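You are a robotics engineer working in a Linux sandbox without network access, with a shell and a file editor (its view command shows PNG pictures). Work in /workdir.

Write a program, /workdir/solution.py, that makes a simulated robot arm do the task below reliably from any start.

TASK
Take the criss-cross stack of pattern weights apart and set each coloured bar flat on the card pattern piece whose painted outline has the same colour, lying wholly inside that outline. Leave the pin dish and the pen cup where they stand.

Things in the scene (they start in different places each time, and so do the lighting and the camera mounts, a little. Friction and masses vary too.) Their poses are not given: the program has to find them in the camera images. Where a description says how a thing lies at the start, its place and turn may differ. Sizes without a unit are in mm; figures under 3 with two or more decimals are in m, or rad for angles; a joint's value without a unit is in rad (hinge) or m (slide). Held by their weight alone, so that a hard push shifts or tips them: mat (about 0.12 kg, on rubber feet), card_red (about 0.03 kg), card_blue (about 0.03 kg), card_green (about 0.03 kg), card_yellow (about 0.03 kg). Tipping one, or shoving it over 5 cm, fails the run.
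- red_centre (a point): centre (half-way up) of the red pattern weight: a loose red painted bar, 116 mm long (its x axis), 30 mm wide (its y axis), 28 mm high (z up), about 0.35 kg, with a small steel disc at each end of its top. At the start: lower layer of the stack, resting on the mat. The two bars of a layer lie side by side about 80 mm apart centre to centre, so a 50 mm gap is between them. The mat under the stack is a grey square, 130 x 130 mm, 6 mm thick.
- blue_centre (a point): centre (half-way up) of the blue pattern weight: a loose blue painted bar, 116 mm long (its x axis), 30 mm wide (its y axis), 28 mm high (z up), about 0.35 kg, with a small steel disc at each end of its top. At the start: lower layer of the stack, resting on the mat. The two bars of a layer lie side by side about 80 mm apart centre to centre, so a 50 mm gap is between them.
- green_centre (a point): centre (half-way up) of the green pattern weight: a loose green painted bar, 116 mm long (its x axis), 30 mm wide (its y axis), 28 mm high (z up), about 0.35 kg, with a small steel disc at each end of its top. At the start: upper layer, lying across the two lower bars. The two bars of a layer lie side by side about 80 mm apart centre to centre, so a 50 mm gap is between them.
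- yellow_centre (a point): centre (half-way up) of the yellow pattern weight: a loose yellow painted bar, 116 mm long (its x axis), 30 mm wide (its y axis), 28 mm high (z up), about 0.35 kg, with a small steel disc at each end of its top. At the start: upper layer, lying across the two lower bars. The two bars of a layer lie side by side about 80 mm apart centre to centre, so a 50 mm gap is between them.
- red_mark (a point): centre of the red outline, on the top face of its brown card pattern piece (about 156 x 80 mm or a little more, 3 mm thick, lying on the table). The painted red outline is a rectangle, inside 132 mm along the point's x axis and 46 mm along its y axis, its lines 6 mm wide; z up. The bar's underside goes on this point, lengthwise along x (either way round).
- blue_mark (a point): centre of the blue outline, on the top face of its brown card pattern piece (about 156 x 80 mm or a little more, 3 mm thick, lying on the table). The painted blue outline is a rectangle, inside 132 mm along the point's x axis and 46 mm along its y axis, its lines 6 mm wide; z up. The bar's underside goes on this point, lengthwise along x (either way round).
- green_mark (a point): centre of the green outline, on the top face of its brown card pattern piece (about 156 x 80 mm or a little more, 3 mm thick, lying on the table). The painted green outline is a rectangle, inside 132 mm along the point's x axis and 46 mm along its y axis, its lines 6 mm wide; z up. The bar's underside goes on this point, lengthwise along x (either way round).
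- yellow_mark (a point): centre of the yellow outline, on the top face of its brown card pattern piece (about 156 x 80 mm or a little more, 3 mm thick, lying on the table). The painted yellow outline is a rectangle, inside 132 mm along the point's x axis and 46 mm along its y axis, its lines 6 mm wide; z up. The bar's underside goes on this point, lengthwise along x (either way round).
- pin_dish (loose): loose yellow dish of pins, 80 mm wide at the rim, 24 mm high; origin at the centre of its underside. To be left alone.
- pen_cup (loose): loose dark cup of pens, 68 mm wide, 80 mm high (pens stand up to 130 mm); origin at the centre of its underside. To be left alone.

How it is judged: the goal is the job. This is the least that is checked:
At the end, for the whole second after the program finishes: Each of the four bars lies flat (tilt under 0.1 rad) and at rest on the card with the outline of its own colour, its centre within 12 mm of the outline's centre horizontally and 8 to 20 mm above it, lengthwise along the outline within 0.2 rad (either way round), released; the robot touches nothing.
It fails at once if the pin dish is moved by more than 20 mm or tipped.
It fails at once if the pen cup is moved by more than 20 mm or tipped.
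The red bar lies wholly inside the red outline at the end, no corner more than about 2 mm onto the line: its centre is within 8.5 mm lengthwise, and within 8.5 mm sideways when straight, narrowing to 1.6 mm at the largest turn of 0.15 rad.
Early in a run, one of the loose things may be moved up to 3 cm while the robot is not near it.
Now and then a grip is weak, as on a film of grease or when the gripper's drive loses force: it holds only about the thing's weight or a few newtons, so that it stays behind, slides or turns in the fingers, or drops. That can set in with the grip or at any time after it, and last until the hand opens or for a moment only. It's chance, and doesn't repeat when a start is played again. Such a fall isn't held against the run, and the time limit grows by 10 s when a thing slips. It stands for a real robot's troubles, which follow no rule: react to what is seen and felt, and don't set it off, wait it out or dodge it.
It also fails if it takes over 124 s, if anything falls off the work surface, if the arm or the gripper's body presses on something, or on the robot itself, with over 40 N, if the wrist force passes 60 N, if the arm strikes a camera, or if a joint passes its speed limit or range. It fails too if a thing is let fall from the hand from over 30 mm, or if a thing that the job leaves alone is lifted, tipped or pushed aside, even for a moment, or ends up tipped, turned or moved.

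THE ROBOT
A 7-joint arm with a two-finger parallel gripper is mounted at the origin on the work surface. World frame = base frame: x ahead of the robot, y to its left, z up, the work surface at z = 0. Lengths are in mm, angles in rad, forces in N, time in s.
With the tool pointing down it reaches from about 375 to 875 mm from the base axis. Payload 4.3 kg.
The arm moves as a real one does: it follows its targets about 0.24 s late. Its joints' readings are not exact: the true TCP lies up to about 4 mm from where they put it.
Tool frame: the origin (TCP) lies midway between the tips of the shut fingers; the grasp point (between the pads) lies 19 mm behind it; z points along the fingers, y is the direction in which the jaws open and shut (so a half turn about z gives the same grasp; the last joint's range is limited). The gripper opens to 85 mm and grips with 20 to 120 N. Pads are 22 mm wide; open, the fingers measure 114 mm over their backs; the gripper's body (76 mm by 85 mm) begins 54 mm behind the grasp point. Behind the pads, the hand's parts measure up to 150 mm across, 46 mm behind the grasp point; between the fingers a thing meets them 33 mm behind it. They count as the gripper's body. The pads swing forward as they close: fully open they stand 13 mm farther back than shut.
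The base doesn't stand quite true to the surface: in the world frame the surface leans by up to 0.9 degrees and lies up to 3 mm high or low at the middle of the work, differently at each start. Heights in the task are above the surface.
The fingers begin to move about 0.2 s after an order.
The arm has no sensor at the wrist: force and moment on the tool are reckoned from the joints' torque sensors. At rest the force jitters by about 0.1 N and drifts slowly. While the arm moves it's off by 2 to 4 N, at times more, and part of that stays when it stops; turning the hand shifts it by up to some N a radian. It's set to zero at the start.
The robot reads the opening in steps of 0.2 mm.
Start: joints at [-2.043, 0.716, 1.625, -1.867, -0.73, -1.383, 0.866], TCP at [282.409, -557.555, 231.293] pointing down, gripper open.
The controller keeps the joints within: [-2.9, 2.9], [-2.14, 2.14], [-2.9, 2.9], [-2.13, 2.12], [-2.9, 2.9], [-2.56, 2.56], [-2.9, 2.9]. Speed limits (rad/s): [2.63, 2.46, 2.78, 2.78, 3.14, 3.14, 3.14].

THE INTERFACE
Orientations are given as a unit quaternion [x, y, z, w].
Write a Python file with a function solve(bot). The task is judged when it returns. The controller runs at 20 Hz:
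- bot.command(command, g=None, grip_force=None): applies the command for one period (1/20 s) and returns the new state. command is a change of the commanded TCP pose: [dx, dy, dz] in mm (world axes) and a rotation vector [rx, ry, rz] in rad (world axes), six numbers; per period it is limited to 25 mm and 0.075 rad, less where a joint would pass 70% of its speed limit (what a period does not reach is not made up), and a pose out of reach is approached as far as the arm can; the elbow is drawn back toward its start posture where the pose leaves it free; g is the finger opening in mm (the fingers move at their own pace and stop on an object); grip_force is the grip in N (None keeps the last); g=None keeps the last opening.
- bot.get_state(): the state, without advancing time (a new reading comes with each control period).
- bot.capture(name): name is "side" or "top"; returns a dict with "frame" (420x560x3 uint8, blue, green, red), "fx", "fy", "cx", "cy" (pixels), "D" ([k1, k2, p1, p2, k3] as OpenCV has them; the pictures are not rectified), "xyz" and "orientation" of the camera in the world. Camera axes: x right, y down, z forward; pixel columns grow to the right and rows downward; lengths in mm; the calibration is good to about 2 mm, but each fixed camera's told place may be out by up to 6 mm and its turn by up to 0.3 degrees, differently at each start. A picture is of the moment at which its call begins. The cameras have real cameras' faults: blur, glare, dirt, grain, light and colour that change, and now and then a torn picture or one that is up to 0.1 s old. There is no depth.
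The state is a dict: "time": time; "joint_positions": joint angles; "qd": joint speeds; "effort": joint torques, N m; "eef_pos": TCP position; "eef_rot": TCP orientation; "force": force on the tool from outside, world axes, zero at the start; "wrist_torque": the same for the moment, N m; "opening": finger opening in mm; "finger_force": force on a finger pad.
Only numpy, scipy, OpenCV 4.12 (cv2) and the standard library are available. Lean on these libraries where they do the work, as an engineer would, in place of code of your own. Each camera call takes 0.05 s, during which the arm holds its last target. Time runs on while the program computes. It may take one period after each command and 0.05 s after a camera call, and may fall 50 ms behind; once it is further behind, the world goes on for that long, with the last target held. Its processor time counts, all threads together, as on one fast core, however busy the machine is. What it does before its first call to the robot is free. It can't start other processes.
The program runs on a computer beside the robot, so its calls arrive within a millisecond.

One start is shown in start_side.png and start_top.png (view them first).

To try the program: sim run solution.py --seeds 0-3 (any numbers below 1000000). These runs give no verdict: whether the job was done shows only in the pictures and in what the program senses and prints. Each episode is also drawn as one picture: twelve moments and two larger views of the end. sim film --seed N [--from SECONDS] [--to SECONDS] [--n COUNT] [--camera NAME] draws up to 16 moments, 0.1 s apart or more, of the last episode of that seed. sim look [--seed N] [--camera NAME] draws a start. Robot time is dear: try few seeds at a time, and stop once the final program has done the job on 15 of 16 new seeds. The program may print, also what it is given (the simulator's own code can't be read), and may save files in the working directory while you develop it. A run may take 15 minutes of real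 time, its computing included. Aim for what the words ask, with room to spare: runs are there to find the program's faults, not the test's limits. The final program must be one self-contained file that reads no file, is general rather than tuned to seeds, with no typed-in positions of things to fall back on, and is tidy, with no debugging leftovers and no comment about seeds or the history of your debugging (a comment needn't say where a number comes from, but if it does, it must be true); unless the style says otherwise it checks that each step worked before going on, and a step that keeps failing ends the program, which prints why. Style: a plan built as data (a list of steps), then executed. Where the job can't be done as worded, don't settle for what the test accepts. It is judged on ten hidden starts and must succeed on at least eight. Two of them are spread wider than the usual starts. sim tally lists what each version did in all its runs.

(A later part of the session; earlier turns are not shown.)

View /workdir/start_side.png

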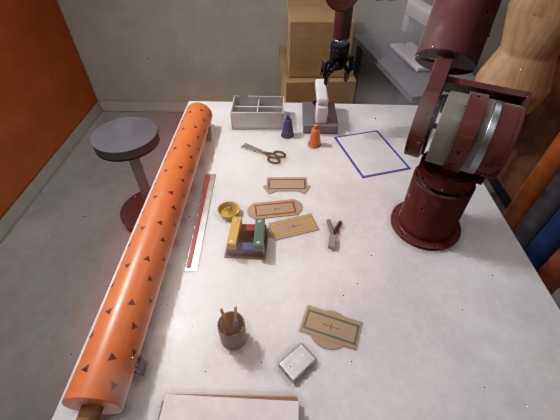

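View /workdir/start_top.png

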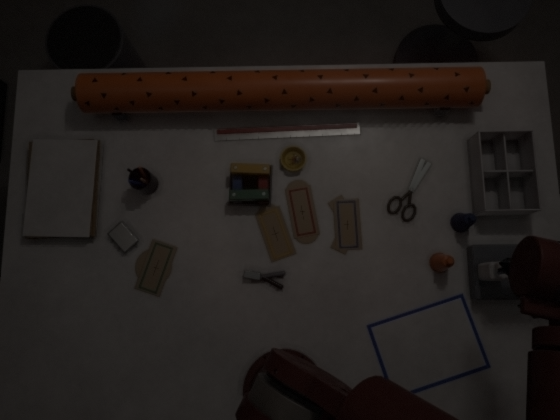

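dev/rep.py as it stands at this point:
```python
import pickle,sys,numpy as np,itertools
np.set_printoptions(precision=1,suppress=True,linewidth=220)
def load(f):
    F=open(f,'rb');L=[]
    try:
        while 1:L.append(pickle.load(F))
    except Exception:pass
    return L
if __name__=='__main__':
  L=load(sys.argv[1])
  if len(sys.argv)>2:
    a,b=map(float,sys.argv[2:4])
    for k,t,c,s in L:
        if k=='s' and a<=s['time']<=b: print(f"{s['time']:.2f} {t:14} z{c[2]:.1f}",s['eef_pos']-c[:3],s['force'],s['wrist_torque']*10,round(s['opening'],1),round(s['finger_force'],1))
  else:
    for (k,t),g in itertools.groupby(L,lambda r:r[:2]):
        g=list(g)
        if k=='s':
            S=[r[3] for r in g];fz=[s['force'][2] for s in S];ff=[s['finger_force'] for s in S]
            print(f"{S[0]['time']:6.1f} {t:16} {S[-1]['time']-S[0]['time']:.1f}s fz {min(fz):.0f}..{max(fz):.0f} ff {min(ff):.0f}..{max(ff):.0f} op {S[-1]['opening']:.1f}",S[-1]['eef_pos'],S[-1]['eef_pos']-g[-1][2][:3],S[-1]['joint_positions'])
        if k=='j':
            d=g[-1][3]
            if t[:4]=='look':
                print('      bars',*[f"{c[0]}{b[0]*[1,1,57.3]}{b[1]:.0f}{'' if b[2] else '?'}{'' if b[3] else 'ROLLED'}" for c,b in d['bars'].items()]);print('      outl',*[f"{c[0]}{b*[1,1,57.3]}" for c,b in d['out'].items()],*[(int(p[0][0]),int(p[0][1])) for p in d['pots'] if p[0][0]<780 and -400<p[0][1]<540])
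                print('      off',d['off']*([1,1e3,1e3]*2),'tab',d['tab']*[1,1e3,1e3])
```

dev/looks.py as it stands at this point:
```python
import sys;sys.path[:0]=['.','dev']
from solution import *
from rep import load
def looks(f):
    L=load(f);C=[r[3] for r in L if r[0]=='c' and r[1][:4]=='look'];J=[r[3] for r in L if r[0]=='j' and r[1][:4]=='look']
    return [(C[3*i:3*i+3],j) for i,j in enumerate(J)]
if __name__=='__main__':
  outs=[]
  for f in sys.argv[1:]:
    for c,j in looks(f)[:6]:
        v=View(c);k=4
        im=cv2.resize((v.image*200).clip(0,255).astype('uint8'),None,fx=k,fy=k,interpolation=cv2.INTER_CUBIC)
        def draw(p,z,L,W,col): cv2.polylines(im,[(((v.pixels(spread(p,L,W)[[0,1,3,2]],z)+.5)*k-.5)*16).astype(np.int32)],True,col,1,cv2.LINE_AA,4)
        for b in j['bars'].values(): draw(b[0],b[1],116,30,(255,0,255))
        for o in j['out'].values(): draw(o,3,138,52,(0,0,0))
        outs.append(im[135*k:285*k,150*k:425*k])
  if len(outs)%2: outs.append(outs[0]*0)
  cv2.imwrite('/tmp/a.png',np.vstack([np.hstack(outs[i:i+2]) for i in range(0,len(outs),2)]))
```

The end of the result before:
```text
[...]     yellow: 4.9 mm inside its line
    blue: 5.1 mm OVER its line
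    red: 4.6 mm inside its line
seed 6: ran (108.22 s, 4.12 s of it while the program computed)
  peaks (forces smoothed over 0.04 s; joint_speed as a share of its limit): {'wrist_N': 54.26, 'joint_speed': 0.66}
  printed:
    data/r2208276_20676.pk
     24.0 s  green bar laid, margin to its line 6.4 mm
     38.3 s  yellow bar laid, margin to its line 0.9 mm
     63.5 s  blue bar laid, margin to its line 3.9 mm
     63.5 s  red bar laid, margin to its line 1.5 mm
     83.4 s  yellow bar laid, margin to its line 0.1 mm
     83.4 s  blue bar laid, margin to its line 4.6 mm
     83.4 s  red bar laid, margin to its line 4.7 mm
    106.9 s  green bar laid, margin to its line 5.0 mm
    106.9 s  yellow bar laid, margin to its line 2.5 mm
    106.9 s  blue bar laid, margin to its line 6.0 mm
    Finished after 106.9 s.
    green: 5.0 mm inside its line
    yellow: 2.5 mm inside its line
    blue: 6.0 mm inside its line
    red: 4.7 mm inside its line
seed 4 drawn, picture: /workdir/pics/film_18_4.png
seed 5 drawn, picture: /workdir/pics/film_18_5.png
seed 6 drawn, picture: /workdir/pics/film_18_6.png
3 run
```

```bash
cd /workdir; for f in data/r2208277_20675.pk data/r2208276_20676.pk; do python3 dev/rep.py $f | grep -v "look.*0.0s" | cut -c1-135; echo; done; python3 dev/rep.py data/r2208275_20673.pk | grep -E "bars|outl|set_down|grasp" | cut -c1-135;  python3 dev/looks.py data/r2208277_20675.pk
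```

View /tmp/a.png

```text
      bars g[535.6 142.4  88.5]62 y[620.1 135.9  85.5]62 b[579.9 179.1  -3. ]34 r[575.7  99.2  -3. ]34
      outl g[ 656.4 -111.8   15.5] y[370.  223.3 -20.4] b[415.7 -98.8 -12.4] r[ 417.2 -346.8  -21. ] (675, -2) (570, 364)
      off [0. 0. 0. 0. 0. 0.] tab [0. 0. 0.]
   1.0 approach:green   3.1s fz -2..3 ff 0..0 op 0.0 [533.3 146.7  87.9] [-2.3  4.3  5.4] [-0.4  0.6  1.  -2.1 -0.7 -0.8 -0.5]
   4.1 feel_top:green   4.2s fz -2..23 ff 0..12 op 58.0 [535.8 142.3  66.5] [ 0.2 -0.   0.1] [-0.3  0.6  0.9 -2.1 -0.7 -0.8 -0.5]
   8.7 grasp:green      3.0s fz -1..16 ff 0..22 op 29.6 [535.8 142.4  41.8] [0.2 0.  0.4] [-0.3  0.7  0.9 -2.1 -0.8 -0.7 -0.4]
  11.8 lift:green       0.8s fz -5..12 ff 20..22 op 29.6 [537.6 142.   90.2] [ 2.  -0.4 -3.7] [-0.4  0.6  0.9 -2.1 -0.7 -0.8 -0.5]
  12.6 carry:green      2.9s fz -5..-1 ff 20..20 op 29.6 [ 654.5 -110.    94. ] [-1.9  1.7 -0. ] [-0.2  0.8  0.1 -1.5 -0.1 -0.9 -0.3]
  15.5 set_down:green   4.4s fz -5..4 ff 20..21 op 29.6 [ 656.6 -111.7    7. ] [ 0.2  0.  -2.7] [-0.8  0.9  1.1 -1.8 -1.  -1.   0.4]
  19.9 release:green    0.5s fz -3..6 ff 0..21 op 45.9 [ 656.1 -112.1   13.5] [ -0.2  -0.3 -16.3] [-0.8  1.   1.1 -1.8 -1.  -1.1  0.4]
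  20.5 look:None        2.4s fz -2..3 ff 0..0 op 45.9 [ 289.6 -552.8  233.4] [7.3 4.6 2.5] [-1.9  0.5  1.3 -1.8 -0.6 -1.2  0.7]
      bars g[ 656.5 -110.5   14.7]31 y[619.8 135.8  85.1]62 b[579.9 179.1  -3. ]34 r[575.7  99.2  -3. ]34
      outl g[ 656.4 -111.8   15.5] y[370.  223.3 -20.4] b[ 434.5 -112.6  -12.4] r[ 417.2 -346.8  -21. ] (675, -2) (570, 364)
      off [-0.7 -0.2  0.2 -1.1 -0.7  1.2] tab [-2.2 -4.5  7.9]
  23.7 approach:yellow  3.0s fz -3..3 ff 0..0 op 60.3 [617.9 135.4  84. ] [-1.1  0.6  7.6] [-0.7  1.   1.6 -2.  -1.1 -1.4 -0.2]
  26.8 grasp:yellow     1.4s fz -5..1 ff 0..21 op 29.6 [619.8 134.6  41. ] [ 0.7 -0.3  0.4] [-0.6  1.   1.4 -2.  -1.1 -1.3 -0.2]
  28.2 lift:yellow      0.5s fz -6..-2 ff 21..21 op 29.6 [618.6 138.4  61. ] [-0.5  3.5 -4. ] [-0.6  1.   1.5 -2.  -1.1 -1.3 -0.2]
  28.8 carry:yellow     3.6s fz -6..-2 ff 21..21 op 29.6 [372.2 224.3  65.8] [ 2.8  1.7 -1. ] [ 0.7  0.6 -0.  -2.1  0.  -0.5 -2.1]
  32.5 set_down:yellow  2.7s fz -5..10 ff 21..22 op 29.6 [369.4 222.6  11.2] [-0.  -0.1 -2.7] [ 0.7  0.7 -0.1 -2.1  0.1 -0.4 -2.2]
  35.2 release:yellow   0.5s fz -1..15 ff 0..23 op 45.9 [367.6 221.4  16.7] [ -1.8  -1.2 -17.2] [ 0.7  0.7 -0.1 -2.1  0.1 -0.4 -2.2]
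  35.8 look:None        4.1s fz -2..2 ff 0..0 op 45.9 [ 289.8 -552.6  233.8] [7.5 4.8 2.9] [-1.2  0.5  0.3 -1.6 -0.2 -1.1  0.2]
      bars g[ 654.5 -110.8   14.5]31 y[365.  224.5 -20.2]31 b[582.6 186.9  -3.3]34 r[576.7 101.9  -0.2]34
      outl g[ 656.4 -111.8   15.5] y[370.  223.3 -20.4] b[ 434.5 -112.6  -12.4] r[ 417.2 -346.8  -21. ] (675, -2) (570, 364)
      off [ 0.9 -4.1  5.2 -0.8  3.4  2.6] tab [-2.3 -3.5  7.7]
  40.8 approach:blue    3.1s fz -2..3 ff 0..0 op 52.0 [585.1 183.9  55.9] [ 0.6 -2.8  7. ] [-0.4  0.8  1.1 -2.  -0.9 -1.   1.3]
  44.0 grasp:blue       1.3s fz -2..19 ff 0..24 op 29.6 [585.1 186.6  13.5] [ 0.6 -0.   0.4] [-0.4  0.9  1.1 -2.  -1.  -0.9  1.3]
  45.4 lift:blue        0.6s fz -3..18 ff 0..24 op 15.0 [582.6 188.7  43.1] [ -1.8   2.1 -21. ] [-0.4  0.8  1.1 -2.  -0.9 -1.   1.3]
  46.0 look:None        3.0s fz -2..3 ff 0..0 op 0.0 [ 288.3 -553.2  232.3] [6.  4.1 1.3] [-1.9  0.5  1.3 -1.8 -0.6 -1.2  0.7]
      bars g[ 653.7 -111.1   14.8]31 y[363.4 225.1 -20. ]31 b[582.1 186.8  -2.9]34 r[576.7 101.9  -0.2]34
      outl g[ 656.4 -111.8   15.5] y[370.  223.3 -20.4] b[ 434.5 -112.6  -12.4] r[ 417.2 -346.8  -21. ] (675, -2) (570, 364)
      off [ 0.9 -4.1  5.2 -0.8  3.4  2.6] tab [-2.3 -3.5  7.7]
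  50.0 approach:blue    3.2s fz -1..3 ff 0..0 op 52.0 [582.6 187.8  54.4] [-1.2  1.2  5.5] [-0.5  0.9  1.4 -2.  -1.  -1.1  1.4]
  53.2 grasp:blue       1.3s fz -1..19 ff 0..25 op 29.6 [584.5 186.7  13.5] [0.6 0.1 0.4] [-0.5  1.   1.3 -2.  -1.1 -1.1  1.4]
  54.6 lift:blue        0.8s fz -5..19 ff 22..25 op 29.6 [583.7 186.   60.1] [-0.1 -0.6 -5.4] [-0.5  0.9  1.4 -2.  -1.  -1.1  1.4]
  55.4 carry:blue       3.8s fz -5..-1 ff 22..22 op 29.6 [ 438.5 -113.9   62.5] [ 3.1  0.3 -1.2] [-0.1  0.6 -0.  -2.1  0.  -0.5  0.1]
  59.2 set_down:blue    2.9s fz -6..40 ff 22..28 op 29.6 [ 435.3 -114.2    6.7] [-0.  -0.  -2.6] [-0.1  0.7 -0.  -2.1  0.  -0.4  0. ]
  62.2 release:blue     0.5s fz -2..40 ff 0..28 op 45.9 [ 433.8 -114.    11.5] [ -1.6   0.2 -17.7] [-0.1  0.7 -0.  -2.1  0.  -0.4  0. ]
  62.7 approach:red     1.8s fz -2..2 ff 0..0 op 52.0 [581.  101.1  54.4] [ 2.9 -0.2  6.5] [ 0.   0.7  0.3 -1.8 -0.3 -0.7  0.5]
  64.6 grasp:red        1.3s fz -0..28 ff 0..25 op 29.6 [579.5 102.1  12.5] [ 1.3  0.8 -0. ] [-0.1  0.7  0.5 -1.9 -0.6 -0.6  0.8]
  65.9 lift:red         0.7s fz -7..34 ff 21..26 op 29.6 [580.7 101.5  56.8] [ 2.5  0.2 -4.7] [-0.2  0.7  0.6 -1.9 -0.6 -0.7  0.8]
  66.7 carry:red        2.6s fz -7..-3 ff 21..21 op 29.6 [ 416.9 -345.5   55.8] [-0.   3.6 -0.3] [-0.8  0.6  0.3 -1.9 -0.3 -0.6  0. ]
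  69.4 set_down:red     2.6s fz -7..26 ff 21..25 op 29.6 [ 416.8 -349.4    3.6] [-0.2 -0.3 -2.5] [-0.8  0.7  0.3 -2.  -0.4 -0.5  0.1]
  72.0 release:red      0.5s fz -1..29 ff 0..26 op 45.9 [ 416.5 -349.1    8.5] [ -0.4  -0.1 -17.7] [-0.8  0.7  0.3 -2.  -0.4 -0.5  0.1]
  72.6 look:None        1.7s fz -3..2 ff 0..0 op 45.9 [ 285.3 -550.7  231. ] [3.  6.7 0.1] [-1.4  0.5  0.6 -1.7 -0.3 -1.1  0.3]
      bars g[ 650.3 -111.7   14.4]31 y[358.6 227.1 -20.2]31 b[ 429.4 -110.4  -12.3]31 r[ 412.5 -345.4  -21. ]31
      outl g[ 656.4 -111.8   15.5] y[370.  223.3 -20.4] b[ 434.5 -112.6  -12.4] r[ 417.2 -346.8  -21. ] (675, -2) (570, 364)
      off [ 0.9 -7.9  0.2 -1.   5.6  4.8] tab [-2.7  1.2 12.4]
  75.3 approach:yellow  3.2s fz -2..3 ff 0..0 op 52.0 [355.1 224.   51.3] [-5.2 -2.4  4.9] [ 0.7  0.6 -0.1 -2.1  0.1 -0.5  0.9]
  78.5 grasp:yellow     1.3s fz -1..44 ff 0..25 op 29.6 [359.8 226.   11. ] [-0.5 -0.4  0.1] [ 0.7  0.7 -0.1 -2.1  0.2 -0.3  0.9]
  79.9 lift:yellow      0.5s fz -3..31 ff 20..23 op 29.6 [360.  226.5  12.2] [-0.3  0.1 -2.6] [ 0.7  0.7 -0.1 -2.1  0.2 -0.3  0.9]
  80.4 carry:yellow     0.4s fz -5..-1 ff 20..20 op 29.6 [371.4 224.7  16.1] [-1.1  2.4  1.2] [ 0.7  0.7 -0.1 -2.1  0.1 -0.4  0.9]
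  80.9 set_down:yellow  1.0s fz -4..42 ff 20..26 op 29.6 [372.4 222.2  10.9] [-0.2 -0.2 -2.6] [ 0.7  0.7 -0.1 -2.1  0.1 -0.4  0.9]
  81.9 release:yellow   0.5s fz -0..43 ff 0..26 op 45.9 [372.  222.6  15.6] [ -0.6   0.3 -18. ] [ 0.7  0.7 -0.1 -2.1  0.1 -0.4  0.9]
  82.5 approach:green   2.3s fz -2..2 ff 0..0 op 52.0 [ 652.7 -113.5   47.1] [ 3.8 -0.4  4.7] [-0.5  0.8  0.6 -1.7 -0.5 -0.8  0.1]
  84.8 grasp:green      1.3s fz -1..23 ff 0..24 op 29.6 [ 650.  -112.6    7.3] [1.1 0.5 0.3] [-0.7  0.9  0.8 -1.8 -0.8 -0.9  0.3]
  86.2 lift:green       0.3s fz -3..17 ff 20..23 op 29.6 [ 649.1 -112.6    8.6] [ 0.1  0.5 -2.4] [-0.7  0.9  0.9 -1.8 -0.9 -0.9  0.4]
  86.5 carry:green      0.5s fz -4..-3 ff 20..20 op 29.6 [ 654.7 -111.     9. ] [-1.9  1.7 -2. ] [-0.7  0.9  1.  -1.8 -0.9 -1.   0.4]
  87.1 set_down:green   1.0s fz -5..20 ff 20..24 op 29.6 [ 656.2 -112.5    7.4] [-0.4  0.3 -2.5] [-0.8  1.   1.1 -1.8 -1.  -1.   0.4]
  88.1 release:green    0.5s fz -4..8 ff 0..22 op 45.9 [ 655.8 -112.6   12.7] [ -0.8   0.1 -17.2] [-0.8  1.   1.1 -1.8 -1.  -1.1  0.5]
  88.6 approach:blue    3.2s fz -3..2 ff 0..0 op 52.0 [ 435.5 -111.    41.5] [ 7.6  0.8 -0.3] [-0.2  0.6  0.1 -2.1 -0.1 -0.4  0.1]
  91.9 grasp:blue       2.3s fz -1..28 ff 0..24 op 29.6 [ 429.3 -111.8    7.1] [1.4 0.1 0.3] [-0.2  0.7  0.  -2.1 -0.  -0.3  0.1]
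  94.2 lift:blue        0.5s fz -3..23 ff 20..24 op 29.6 [ 429.2 -111.7    8.6] [ 1.3  0.1 -2.2] [-0.2  0.7  0.  -2.1 -0.  -0.3  0.1]
  94.7 carry:blue       0.3s fz -5..-2 ff 20..20 op 29.6 [ 435.  -112.8   12.3] [-1.4  2.   1.6] [-0.2  0.7  0.  -2.1 -0.  -0.4  0.1]
  95.1 set_down:blue    1.1s fz -5..33 ff 20..25 op 29.6 [ 437.9 -115.1    7. ] [ 1.5 -0.3 -2.6] [-0.2  0.7  0.  -2.1 -0.  -0.4  0.1]
  96.3 release:blue     0.5s fz -2..29 ff 0..25 op 45.9 [ 436.4 -115.2   13.2] [ -0.   -0.4 -16.4] [-0.2  0.7  0.  -2.1 -0.  -0.4  0.1]
  96.8 approach:red     2.0s fz -2..2 ff 0..0 op 52.0 [ 411.9 -347.5   47. ] [ 2.2 -0.5  7.6] [-0.8  0.6  0.2 -1.9 -0.2 -0.6 -0. ]
  98.9 grasp:red        1.4s fz -2..46 ff 0..26 op 29.6 [ 410.  -347.7    4.5] [ 0.3 -0.7  0.6] [-0.8  0.7  0.2 -2.  -0.3 -0.5  0. ]
 100.3 lift:red         0.5s fz -3..58 ff 20..28 op 29.6 [ 411.2 -346.6    5.9] [ 1.5  0.4 -2. ] [-0.8  0.7  0.2 -2.  -0.3 -0.5  0. ]
 100.8 carry:red        0.4s fz -6..-4 ff 20..20 op 29.6 [ 417.7 -349.     9.3] [-1.5  1.2  1.5] [-0.8  0.7  0.3 -2.  -0.3 -0.5  0.1]
 101.2 set_down:red     0.3s fz -6..2 ff 20..21 op 29.6 [ 421.1 -351.7    7.9] [ 1.9 -1.5 -2.5] [-0.8  0.7  0.3 -2.  -0.4 -0.5  0.1]
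 101.6 release:red      0.5s fz -3..5 ff 0..21 op 45.9 [ 418.7 -350.    14.8] [ -0.5   0.1 -15.7] [-0.8  0.7  0.3 -2.  -0.4 -0.5  0.1]
 102.2 look:None        1.6s fz -2..1 ff 0..0 op 45.9 [ 285.2 -551.   232. ] [3.  6.4 1.1] [-1.4  0.5  0.6 -1.7 -0.3 -1.1  0.4]
      bars g[ 656.1 -111.1   15.2]31 y[374.6 222.6 -20.3]31 b[ 445.  -114.5  -12.7]31 r[ 419.8 -348.3  -21.3]31
      outl g[ 656.4 -111.8   15.5] y[370.  223.3 -20.4] b[ 434.5 -112.6  -12.4] r[ 417.2 -346.8  -21. ] (675, -2) (570, 364)
      off [ 0.8 -8.8  0.6 -1.3  6.   4. ] tab [-2.7  1.2 12.4]
 104.8 approach:yellow  3.1s fz -2..3 ff 0..0 op 52.0 [373.7 218.8  50.6] [-4.3 -2.   4.3] [ 0.6  0.6  0.  -2.1 -0.  -0.5  1. ]
 108.0 grasp:yellow     1.3s fz -2..37 ff 0..24 op 29.6 [378.4 220.7  11.7] [ 0.4 -0.2  0.9] [ 0.7  0.7 -0.  -2.1  0.  -0.4  1. ]
 109.4 lift:yellow      0.5s fz -5..21 ff 20..22 op 29.6 [378.2 220.7  13.3] [ 0.2 -0.2 -1.6] [ 0.7  0.7 -0.  -2.1  0.  -0.4  1. ]
 110.0 carry:yellow     0.2s fz -4..-3 ff 20..20 op 29.6 [376.4 221.8  15.3] [3.8 0.  0.5] [ 0.7  0.7 -0.  -2.1  0.1 -0.4  0.9]
 110.3 set_down:yellow  1.0s fz -6..44 ff 20..26 op 29.6 [372.4 221.7  11.7] [-0.2 -0.  -2.6] [ 0.7  0.7 -0.  -2.1  0.1 -0.4  0.9]
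 111.3 release:yellow   0.5s fz -1..41 ff 0..26 op 45.9 [371.  220.7  17.8] [ -1.6  -1.1 -16.5] [ 0.7  0.7 -0.  -2.1  0.1 -0.4  0.9]
 111.9 approach:blue    1.9s fz -2..2 ff 0..0 op 52.0 [ 450.4 -115.1   47.5] [1.4 2.3 5.7] [-0.2  0.6  0.  -2.1 -0.  -0.5  0.1]
 113.8 grasp:blue       1.3s fz -1..33 ff 0..24 op 29.6 [ 449.2 -118.4    7.7] [ 0.2 -1.   1. ] [-0.2  0.7  0.  -2.1 -0.  -0.4  0.1]
 115.2 lift:blue        0.5s fz -5..24 ff 20..23 op 29.6 [ 448.7 -118.4    9.1] [-0.3 -1.  -1.7] [-0.2  0.7  0.  -2.1 -0.  -0.4  0.1]
 115.8 carry:blue       0.3s fz -5..-2 ff 20..20 op 29.6 [ 438.  -115.6   10.8] [ 1.7 -0.5  0.1] [-0.2  0.7  0.  -2.1 -0.  -0.4  0.1]
 116.2 set_down:blue    0.9s fz -5..49 ff 20..27 op 29.6 [ 435.3 -115.     7.8] [-1.   0.1 -2.6] [-0.1  0.7 -0.  -2.1  0.  -0.4  0.1]
 117.1 release:blue     0.5s fz -1..48 ff 0..27 op 45.9 [ 433.1 -114.6   13.6] [ -3.2   0.5 -16.8] [-0.1  0.7 -0.  -2.1  0.  -0.4  0.1]
 117.7 approach:red     2.0s fz -4..2 ff 0..0 op 52.0 [ 425.2 -353.5   47.1] [ 0.4 -0.5  7.8] [-0.8  0.7  0.2 -1.9 -0.3 -0.6  0. ]
 119.7 grasp:red        1.4s fz -2..51 ff 0..27 op 29.6 [ 424.3 -353.1    4.1] [-0.5 -0.1  0.3] [-0.8  0.7  0.3 -2.  -0.4 -0.5  0.1]
 121.1 lift:red         0.4s fz -5..59 ff 20..28 op 29.6 [ 425.4 -352.2    5.3] [ 0.6  0.8 -2.5] [-0.8  0.7  0.3 -2.  -0.4 -0.5  0.1]
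 121.6 carry:red        0.2s fz -7..-4 ff 20..20 op 29.6 [ 420.8 -351.5    7.8] [ 1.8 -1.2  0. ] [-0.9  0.7  0.3 -2.  -0.4 -0.5  0.1]
 121.9 set_down:red     1.0s fz -6..31 ff 20..25 op 29.6 [ 417.  -350.7    4. ] [-2.  -0.4 -2.6] [-0.9  0.7  0.3 -2.  -0.4 -0.5  0.2]
 123.0 release:red      0.5s fz -2..29 ff 0..25 op 45.9 [ 417.1 -349.2    9.7] [ -1.9   1.1 -16.9] [-0.9  0.7  0.3 -2.  -0.4 -0.5  0.1]
 123.5 look:None        1.6s fz -2..2 ff 0..0 op 45.9 [ 287.7 -549.5  232.5] [5.4 7.9 1.6] [-1.4  0.5  0.6 -1.7 -0.3 -1.1  0.3]
      bars g[ 653.3 -111.8   15.1]31 y[367.4 224.6 -20.3]31 b[ 422. -110.  -12.]31 r[ 413.8 -346.9  -20.5]31
      outl g[ 656.4 -111.8   15.5] y[370.  223.3 -20.4] b[ 434.5 -112.6  -12.4] r[ 417.2 -346.8  -21. ] (675, -2) (570, 364)
      off [ 0.8 -9.   0.6 -1.3  6.   3.6] tab [-2.7  1.2 12.4]

      bars g[686.8  78.5  78.6]62 y[607.   96.7  74.3]62 b[637.5  48.7 -13.6]34 r[656.3 126.5 -13.6]34
      outl g[523.4 254.8  13.2] y[464.6  -1.2  -2.8] b[ 518.9 -104.7   16.2] r[ 462.3 -314.6   -7.6] (651, -56) (618, 379)
      off [0. 0. 0. 0. 0. 0.] tab [0. 0. 0.]
   0.7 approach:green   2.9s fz -2..2 ff 0..0 op 0.0 [685.1  75.1  87.3] [-1.8 -3.5  4.7] [-0.7  1.1  1.6 -1.8 -1.1 -1.5 -0.3]
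   3.7 feel_top:green   4.4s fz -2..11 ff 0..5 op 58.0 [686.8  78.6  65.5] [-0.   0.   0.1] [-0.6  1.   1.4 -1.8 -1.1 -1.3 -0.4]
   8.5 grasp:green      2.9s fz -1..16 ff 0..22 op 29.6 [686.3  78.8  40.3] [-0.6  0.3 -0.1] [-0.6  1.   1.3 -1.8 -1.1 -1.3 -0.3]
  11.5 lift:green       1.3s fz -4..16 ff 20..22 op 29.6 [687.4  78.6 155. ] [ 0.6  0.1 -5.5] [-0.7  0.9  1.4 -1.7 -0.9 -1.4 -0.4]
  12.9 carry:green      2.1s fz -4..-0 ff 20..20 op 29.6 [525.2 256.8 161.3] [1.8 2.  0.8] [-0.4  0.6  1.3 -2.  -0.7 -1.1  1. ]
  15.1 set_down:green   4.2s fz -4..3 ff 20..20 op 29.6 [523.3 254.9  11.8] [-0.2  0.  -2.7] [-0.2  0.8  1.  -2.1 -1.  -0.8  1.2]
  19.3 release:green    0.5s fz 0..8 ff 0..20 op 45.9 [521.4 256.9  18. ] [ -2.1   2.1 -16.5] [-0.2  0.8  1.1 -2.1 -1.  -0.9  1.2]
  19.9 look:None        3.2s fz -3..2 ff 0..0 op 45.9 [ 288.9 -551.   232.7] [6.7 6.4 1.8] [-1.8  0.5  1.2 -1.8 -0.5 -1.2  0.6]
      bars g[523.7 253.5  13.4]31 y[606.9  96.6  74.3]62 b[637.5  48.7 -13.6]34 r[656.3 126.5 -13.6]34
      outl g[523.4 254.8  13.2] y[464.6  -1.2  -2.8] b[ 518.9 -104.7   16.2] r[ 444.7 -324.1   -7.5] (648, -56) (618, 379)
      off [ 0.4 -0.1  0.4  1.1 -0.6  1.2] tab [-0.7 -5.3  4.5]
  24.0 approach:yellow  2.9s fz -2..4 ff 0..0 op 57.8 [607.1  96.3  82.7] [-0.2 -1.6  5.9] [-0.7  1.   1.5 -2.  -1.  -1.3 -0.1]
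  27.0 grasp:yellow     1.4s fz -1..17 ff 0..21 op 29.6 [607.   98.3  41.1] [-0.3  0.5 -0.4] [-0.7  1.   1.4 -2.1 -1.1 -1.2 -0.1]
  28.4 lift:yellow      0.5s fz -5..-1 ff 20..20 op 29.6 [606.  100.9  61.2] [-1.3  3.  -3.9] [-0.7  1.   1.5 -2.  -1.1 -1.2 -0.1]
  28.9 carry:yellow     2.9s fz -5..-1 ff 20..20 op 29.6 [468.1  -1.5  64.3] [ 3.1 -1.4 -1.1] [-0.1  0.5  0.2 -2.1 -0.2 -0.5  0.3]
  31.9 set_down:yellow  2.3s fz -4..9 ff 20..20 op 29.6 [465.1  -0.   11.1] [ 0.1  0.  -2.7] [ 0.   0.7  0.1 -2.1 -0.2 -0.4  0.3]
  34.2 release:yellow   0.5s fz -0..16 ff 0..20 op 45.9 [463.4  -0.6  16.2] [ -1.6  -0.6 -17.6] [ 0.   0.6  0.1 -2.1 -0.2 -0.4  0.3]
  34.8 look:None        2.5s fz -3..2 ff 0..0 op 45.9 [ 287.7 -552.7  232.5] [5.5 4.7 1.6] [-1.4  0.5  0.5 -1.6 -0.3 -1.1  0.3]
      bars g[524.4 253.7  13.5]31 y[471.3  -4.4  -2.6]31 b[633.2  49.9 -14.8]34 r[655.8 133.7 -14.5]34
      outl g[523.4 254.8  13.2] y[464.6  -1.2  -2.8] b[ 518.9 -104.7   16.2] r[ 444.7 -324.1   -7.5] (648, -56) (618, 379)
      off [-2.8  4.  14.5  3.7 -2.5 -4.2] tab [-0.2 -7.4  2.6]
  38.3 approach:blue    2.9s fz -2..3 ff 0..0 op 54.0 [631.5  50.7  54.5] [ 0.1 -2.5  5.8] [-0.6  0.9  1.2 -1.9 -0.9 -1.   1.2]
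  41.2 grasp:blue       1.3s fz -1..34 ff 0..24 op 29.6 [631.7  53.2  12.7] [ 0.3  0.  -0.7] [-0.6  0.9  1.1 -2.  -1.  -1.   1.3]
  42.6 lift:blue        0.8s fz -6..31 ff 20..24 op 29.6 [630.6  52.8  59.3] [-0.9 -0.4 -5.4] [-0.6  0.9  1.2 -2.  -0.9 -1.1  1.3]
  43.4 carry:blue       3.1s fz -6..-3 ff 20..20 op 29.6 [ 518.  -101.5   64.2] [ 3.6 -1.1 -1. ] [-0.5  0.6  0.5 -2.1 -0.4 -0.6  0. ]
  46.6 set_down:blue    2.2s fz -5..24 ff 20..24 op 29.6 [ 514.6 -100.7   10.6] [ 0.2 -0.3 -2.6] [-0.4  0.7  0.4 -2.1 -0.5 -0.5  0.1]
  48.9 release:blue     0.5s fz -2..27 ff 0..24 op 45.9 [513.9 -99.7  15.7] [ -0.5   0.8 -17.6] [-0.4  0.7  0.4 -2.1 -0.5 -0.5  0.1]
  49.4 approach:red     1.7s fz -2..2 ff 0..0 op 54.7 [656.6 136.9  56.7] [1.2 0.4 7.8] [-0.1  0.8  0.6 -1.7 -0.6 -0.9  1. ]
  51.2 grasp:red        1.3s fz -1..14 ff 0..24 op 29.6 [655.8 136.6  13.6] [0.5 0.  0.1] [-0.3  0.9  0.9 -1.8 -0.8 -0.9  1.2]
  52.5 lift:red         0.7s fz -5..12 ff 22..24 op 29.6 [657.2 136.5  57.3] [ 1.8 -0.1 -5.3] [-0.4  0.8  1.  -1.8 -0.9 -1.   1.2]
  53.3 carry:red        4.5s fz -5..0 ff 22..22 op 29.6 [ 440.6 -318.4   63.2] [ 3.8  0.3 -0.4] [-0.7  0.6  0.3 -1.9 -0.3 -0.6 -0.2]
  57.8 set_down:red     2.5s fz -4..32 ff 22..27 op 29.6 [ 437.2 -318.6   11.9] [ 0.5  0.1 -2.5] [-0.8  0.7  0.3 -2.  -0.4 -0.5 -0.1]
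  60.4 release:red      0.5s fz -1..30 ff 0..26 op 45.9 [ 436.2 -319.4   17.5] [ -0.5  -0.6 -16.9] [-0.8  0.7  0.3 -2.  -0.4 -0.5 -0.1]
  60.9 look:None        1.8s fz -2..2 ff 0..0 op 45.9 [ 285.8 -550.9  231.8] [3.5 6.5 0.9] [-1.4  0.5  0.6 -1.6 -0.3 -1.1  0.3]
      bars g[526.7 254.   13.3]31 y[473.7  -4.4  -2.7]31 b[ 520.6 -100.8   17.1]31 r[ 438.6 -323.5   -6.6]31
      outl g[523.4 254.8  13.2] y[464.6  -1.2  -2.8] b[ 518.9 -104.7   16.2] r[ 444.7 -324.1   -7.5] (648, -56) (618, 379)
      off [-1.5  0.5  4.8  3.3 -2.9 -1.9] tab [ 0.  -7.9  1. ]
  63.6 approach:yellow  2.5s fz -2..2 ff 0..0 op 52.0 [468.3  -1.1  50.8] [-4.3 -0.2  4.1] [-0.1  0.6  0.2 -2.1 -0.2 -0.5  0.4]
  66.1 grasp:yellow     1.3s fz -1..34 ff 0..25 op 29.6 [472.9  -1.3  12.4] [ 0.4 -0.4  0.7] [-0.   0.7  0.2 -2.1 -0.3 -0.4  0.4]
  67.5 lift:yellow      0.5s fz -3..22 ff 21..24 op 29.6 [472.9  -1.6  13.6] [ 0.3 -0.7 -2.2] [-0.   0.6  0.2 -2.1 -0.3 -0.4  0.4]
  68.0 carry:yellow     0.3s fz -3..-1 ff 21..21 op 29.6 [466.    1.2  15.7] [ 3.  -1.2 -0. ] [-0.   0.6  0.1 -2.1 -0.2 -0.4  0.4]
  68.4 set_down:yellow  0.9s fz -4..43 ff 21..26 op 29.6 [462.4   2.5  12.6] [-0.6  0.1 -2.6] [ 0.   0.7  0.1 -2.1 -0.2 -0.4  0.3]
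  69.4 release:yellow   0.5s fz -1..40 ff 0..26 op 45.9 [460.4   1.9  18.5] [ -2.6  -0.5 -16.7] [ 0.   0.6  0.1 -2.1 -0.2 -0.4  0.3]
  69.9 approach:blue    1.2s fz -2..2 ff 0..0 op 52.0 [516.8 -94.2  52.3] [-3.9  2.4  6. ] [-0.3  0.6  0.3 -2.  -0.3 -0.6 -0.1]
  71.2 grasp:blue       1.3s fz -1..24 ff 0..23 op 29.6 [520.4 -96.8  12.1] [-0.3 -0.2  0.8] [-0.3  0.7  0.2 -2.  -0.3 -0.5 -0.1]
  72.6 lift:blue        0.5s fz -5..21 ff 20..23 op 29.6 [520.  -97.1  13.2] [-0.7 -0.5 -2.1] [-0.3  0.7  0.2 -2.  -0.3 -0.5 -0.1]
  73.2 carry:blue       0.3s fz -5..-4 ff 20..20 op 29.6 [517.2 -97.7  15.1] [ 0.3  3.3 -0.2] [-0.3  0.7  0.2 -2.  -0.3 -0.5 -0.1]
  73.5 set_down:blue    0.9s fz -4..55 ff 20..27 op 29.6 [ 515.7 -101.9   12. ] [-1.1 -0.8 -2.6] [-0.3  0.7  0.2 -2.  -0.3 -0.5 -0.1]
  74.5 release:blue     0.5s fz -2..54 ff 0..27 op 45.9 [ 513.7 -103.    17.1] [ -3.1  -1.9 -17.5] [-0.3  0.7  0.2 -2.  -0.3 -0.5 -0.1]
  75.0 approach:red     1.7s fz -2..2 ff 0..0 op 52.0 [ 433.8 -317.9   52.7] [1.4 1.  5.4] [-0.7  0.6  0.2 -1.9 -0.2 -0.6 -0.2]
  76.7 grasp:red        1.4s fz -1..31 ff 0..24 op 29.6 [ 432.2 -319.7   12.3] [-0.1 -0.9  0.6] [-0.7  0.7  0.2 -2.  -0.3 -0.5 -0.1]
  78.2 lift:red         0.5s fz -4..34 ff 20..24 op 29.6 [ 433.5 -317.3   13.7] [ 1.2  1.5 -2.1] [-0.7  0.7  0.3 -2.  -0.3 -0.5 -0.1]
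  78.7 carry:red        0.4s fz -4..-1 ff 20..20 op 29.6 [ 438.8 -320.    16.9] [-2.8 -0.2  1.2] [-0.7  0.7  0.3 -2.  -0.3 -0.5 -0.1]
  79.2 set_down:red     1.0s fz -4..30 ff 20..24 op 29.6 [ 440.5 -319.6   12.2] [-1.1  0.2 -2.5] [-0.8  0.7  0.3 -2.  -0.4 -0.5 -0.1]
  80.3 release:red      0.5s fz -1..47 ff 0..26 op 45.9 [ 441.1 -319.3   17.6] [ -0.5   0.5 -17.1] [-0.8  0.7  0.3 -2.  -0.4 -0.5 -0.1]
  80.8 look:None        1.8s fz -2..2 ff 0..0 op 45.9 [ 285.5 -550.4  231.9] [3.3 7.  1. ] [-1.4  0.5  0.6 -1.7 -0.3 -1.1  0.3]
      bars g[528.5 254.4  13.6]31 y[456.9  -1.6  -2.4]31 b[ 515.4 -104.1   16.6]31 r[ 446.4 -325.2   -6.6]31
      outl g[523.4 254.8  13.2] y[464.6  -1.2  -2.8] b[ 518.9 -104.7   16.2] r[ 447.2 -322.7   -7.3] (648, -56) (615, 376)
      off [-0.4  2.8  3.5  3.4 -2.9 -1.7] tab [ 0.  -7.9  1. ]
  83.5 approach:green   3.3s fz -2..4 ff 0..0 op 52.0 [528.7 255.1  54. ] [-0.6 -2.6  6.9] [-0.3  0.8  1.2 -2.1 -0.9 -1.   1.2]
  86.8 grasp:green      1.3s fz -1..29 ff 0..24 op 29.6 [529.4 258.1  12.2] [0.2 0.4 0.7] [-0.3  0.9  1.1 -2.1 -1.  -0.9  1.2]
  88.2 lift:green       0.6s fz -4..27 ff 20..24 op 29.6 [528.1 259.1  13.3] [-1.1  1.4 -2.3] [-0.3  0.9  1.1 -2.1 -1.  -0.9  1.2]
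  88.9 carry:green      0.2s fz -3..-2 ff 20..20 op 29.6 [527.5 259.   15.9] [3.8 1.  0.4] [-0.3  0.9  1.1 -2.1 -1.  -0.9  1.2]
  89.1 set_down:green   1.0s fz -4..56 ff 20..28 op 29.6 [522.5 258.4  12.2] [-1.2  0.4 -2.5] [-0.2  0.8  1.1 -2.1 -1.  -0.9  1.2]
  90.2 release:green    0.5s fz -1..52 ff 0..27 op 45.9 [520.2 260.1  16.6] [ -3.6   2.2 -18.1] [-0.3  0.8  1.1 -2.1 -1.  -0.9  1.2]
  90.7 approach:yellow  2.3s fz -3..3 ff 0..0 op 52.0 [457.1   8.9  49.7] [3.3 6.6 2.7] [ 0.   0.6  0.1 -2.1 -0.1 -0.5  0.3]
  93.1 grasp:yellow     2.6s fz -1..25 ff 0..25 op 29.6 [454.    2.3  11.8] [ 0.2  0.1 -0.1] [ 0.1  0.7  0.1 -2.1 -0.1 -0.4  0.3]
  95.7 lift:yellow      0.4s fz -3..23 ff 21..25 op 29.6 [454.2   1.9  12.9] [ 0.4 -0.3 -3. ] [ 0.1  0.7  0.1 -2.1 -0.1 -0.4  0.3]
  96.2 carry:yellow     0.4s fz -5..-2 ff 21..21 op 29.6 [461.6   1.4  17.1] [-2.2 -1.1  1.3] [ 0.1  0.7  0.1 -2.1 -0.1 -0.4  0.3]
  96.6 set_down:yellow  1.2s fz -5..40 ff 21..27 op 29.6 [465.    2.8  11.6] [ 1.1  0.3 -2.5] [ 0.1  0.7  0.1 -2.1 -0.1 -0.4  0.3]
  97.8 release:yellow   0.5s fz -1..36 ff 0..26 op 45.9 [464.1   1.8  17. ] [  0.3  -0.7 -17. ] [ 0.1  0.7  0.1 -2.1 -0.1 -0.4  0.3]
  98.4 approach:blue    1.2s fz -2..2 ff 0..0 op 52.0 [509.3 -99.3  52.6] [-1.5  2.1  6.3] [-0.2  0.6  0.2 -2.  -0.2 -0.6 -0.2]
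  99.7 grasp:blue       1.4s fz -0..33 ff 0..25 op 29.6 [ 512.1 -101.6   11.9] [ 1.3 -0.2  0.6] [-0.2  0.7  0.2 -2.  -0.2 -0.5 -0.2]
 101.1 lift:blue        0.5s fz -5..28 ff 20..24 op 29.6 [ 511.7 -101.9   13.1] [ 0.9 -0.5 -2.3] [-0.2  0.7  0.2 -2.  -0.2 -0.5 -0.2]
 101.7 carry:blue       0.4s fz -6..-4 ff 20..20 op 29.6 [516.5 -99.9  16.4] [-1.4  1.   1. ] [-0.2  0.7  0.2 -2.  -0.2 -0.5 -0.2]
 102.1 set_down:blue    1.1s fz -5..40 ff 20..26 op 29.6 [ 519.6 -101.4   11.8] [ 1.7 -0.5 -2.6] [-0.2  0.7  0.2 -2.  -0.3 -0.5 -0.1]
 103.3 release:blue     0.5s fz -1..48 ff 0..27 op 45.9 [ 517.  -101.2   17.5] [ -1.   -0.3 -16.9] [-0.2  0.7  0.2 -2.  -0.3 -0.5 -0.1]
 103.8 look:None        2.2s fz -2..3 ff 0..0 op 45.9 [ 287.6 -550.5  232.3] [5.4 6.9 1.4] [-1.4  0.5  0.5 -1.6 -0.3 -1.1  0.3]
      bars g[522.1 256.9  13.8]31 y[469.8  -1.7  -2.4]31 b[ 520.2 -103.    16.5]31 r[ 448.4 -325.6   -6.6]31
      outl g[523.4 254.8  13.2] y[464.6  -1.2  -2.8] b[ 518.9 -104.7   16.2] r[ 447.2 -322.7   -7.3] (648, -56) (618, 379)
      off [ 0.1  4.4  2.6  3.2 -2.4 -2.3] tab [ 0.  -7.9  1. ]

      bars g[ 428.  -358.4   62.6]62 y[ 357.1 -322.1   64.1]62 b[ 374.6 -376.   -26.7]34 r[ 410.5 -304.5  -26.7]34
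      outl g[491.9  95.1  -6.3] y[651.3 147.7   4.8] b[460.9 222.7  -1.4] r[ 547.3 -208.7  -15.3] (681, 34) (555, 376) (654, -398)
  10.4 grasp:green      3.2s fz -1..18 ff 0..22 op 29.6 [ 428.2 -358.4   46.1] [ 0.1 -0.   1.2] [-1.3  0.7  0.9 -2.1 -0.8 -0.8 -0.9]
  17.1 set_down:green   3.9s fz -6..6 ff 20..21 op 29.6 [491.8  95.1  13.1] [-0.1 -0.  -2.7] [ 0.   0.6  0.3 -2.1 -0.5 -0.4  0.8]
      bars g[491.7  93.4  -6.2]31 y[ 355.1 -326.1   64.2]62 b[ 374.6 -376.   -26.7]34 r[ 410.5 -304.5  -26.7]34
      outl g[491.9  95.1  -6.3] y[651.3 147.7   4.8] b[460.9 222.7  -1.4] r[ 539.  -192.8  -15.2] (681, 34) (555, 376)
  28.1 grasp:yellow     3.3s fz -2..14 ff 0..23 op 29.6 [ 356.1 -325.8   45.9] [ 0.4 -0.5  1.2] [-0.8  0.6  0.3 -2.1 -0.3 -0.5 -1.5]
  35.0 set_down:yellow  3.9s fz -6..5 ff 20..21 op 29.6 [652.5 149.2  10. ] [ 0.2  0.1 -2.6] [-0.4  0.9  1.  -1.8 -0.9 -1.   1. ]
      bars g[494.4  93.6  -6.5]31 y[648.8 145.9   4.8]31 b[ 370.6 -382.1  -25.5]34 r[ 404.8 -302.8  -26. ]34
      outl g[491.9  95.1  -6.3] y[651.3 147.7   4.8] b[460.9 222.7  -1.4] r[ 539.  -192.8  -15.2] (681, 34) (555, 376)
  46.5 grasp:blue       2.2s fz -2..14 ff 0..23 op 29.6 [ 369.9 -382.8   18.9] [ 0.5 -0.5  1.4] [-1.2  0.7  0.6 -2.1 -0.7 -0.6  0.4]
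  52.8 set_down:blue    2.7s fz -4..33 ff 20..25 op 29.6 [461.4 224.7  13. ] [-0.  -0.1 -2.5] [ 0.5  0.7  0.1 -2.  -0.1 -0.5  0.7]
  58.5 grasp:red        1.5s fz -0..25 ff 0..24 op 29.6 [ 404.1 -302.8   18.4] [ 0.2 -0.3  1.6] [-0.6  0.7  0.1 -2.  -0.1 -0.5  0. ]
  62.0 set_down:red     2.6s fz -4..27 ff 21..24 op 29.6 [ 539.3 -191.6   13.3] [ 0.2 -0.  -2.5] [-0.6  0.7  0.5 -2.  -0.6 -0.6  0.5]
      bars g[504.1  92.3  -5.7]31 y[645.4 145.4   4.6]31 b[468.1 225.4  -0.2]31 r[ 542.6 -193.8  -14.7]31
      outl g[491.9  95.1  -6.3] y[651.3 147.7   4.8] b[460.9 222.7  -1.4] r[ 539.  -192.8  -15.2] (678, 34) (555, 376)
  71.6 grasp:blue       1.5s fz -0..38 ff 0..25 op 29.6 [470.1 225.9  12.9] [0.4 0.  1.6] [ 0.2  0.7  0.5 -2.1 -0.6 -0.5  1.1]
  74.0 set_down:blue    0.3s fz -5..3 ff 20..20 op 29.6 [461.9 225.1  16.6] [ 0.4  2.  -2.5] [ 0.2  0.6  0.4 -2.1 -0.6 -0.5  1.1]
  76.4 grasp:yellow     1.4s fz -1..23 ff 0..23 op 29.6 [644.1 148.1  11.5] [-0.6  0.2  1.7] [-0.3  0.9  1.  -1.8 -0.9 -0.9  1. ]
  78.7 set_down:yellow  1.0s fz -4..21 ff 20..23 op 29.6 [651.6 150.3  11.4] [-0.6  0.1 -2.5] [-0.4  1.   1.1 -1.8 -1.  -1.1  1. ]
  83.0 grasp:green      2.3s fz -2..15 ff 0..23 op 29.6 [512.5  93.3  10.8] [ 0.7  1.  -0.6] [-0.1  0.7  0.5 -2.1 -0.6 -0.5  1. ]
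  86.2 set_down:green   2.6s fz -0..5 ff 0..30 op 42.8 [492.3  95.1   4.8] [-0.8 -0.5  0. ] [ 0.   0.7  0.3 -2.1 -0.5 -0.4  0.9]
      bars g[485.5  94.6  -6.1]31 y[653.1 147.2   5.2]31 b[461.8 225.1  -1.3]31 r[ 545.7 -194.5  -14.4]31
      outl g[491.9  95.1  -6.3] y[651.3 147.7   4.8] b[460.9 222.7  -1.4] r[ 539.  -192.8  -15.2] (678, 34) (555, 376)
  95.2 grasp:green      1.4s fz -0..37 ff 0..25 op 29.6 [486.2  94.8  12.5] [ 0.6 -0.2  1. ] [ 0.1  0.6  0.3 -2.1 -0.4 -0.4  0.8]
  97.5 set_down:green   0.9s fz -6..39 ff 20..26 op 29.6 [492.4  95.3  12.4] [-0.5 -0.2 -2.5] [ 0.1  0.7  0.3 -2.1 -0.4 -0.4  0.8]
 100.9 grasp:red        1.3s fz -1..22 ff 0..24 op 29.6 [ 550.5 -194.3   12.9] [ 1.4 -0.1  1. ] [-0.6  0.7  0.5 -1.9 -0.6 -0.6  0.5]
 103.2 set_down:red     1.0s fz -4..50 ff 21..28 op 29.6 [ 540.6 -192.    12.9] [-0.4  0.2 -2.6] [-0.7  0.7  0.6 -2.  -0.6 -0.6  0.6]
      bars g[493.   93.6  -6.1]31 y[654.4 147.6   4.9]31 b[463.9 225.2  -0.8]31 r[ 537.2 -193.1  -15. ]31
      outl g[491.9  95.1  -6.3] y[651.3 147.7   4.8] b[460.9 222.7  -1.4] r[ 539.  -192.8  -15.2] (681, 34) (555, 376)
```

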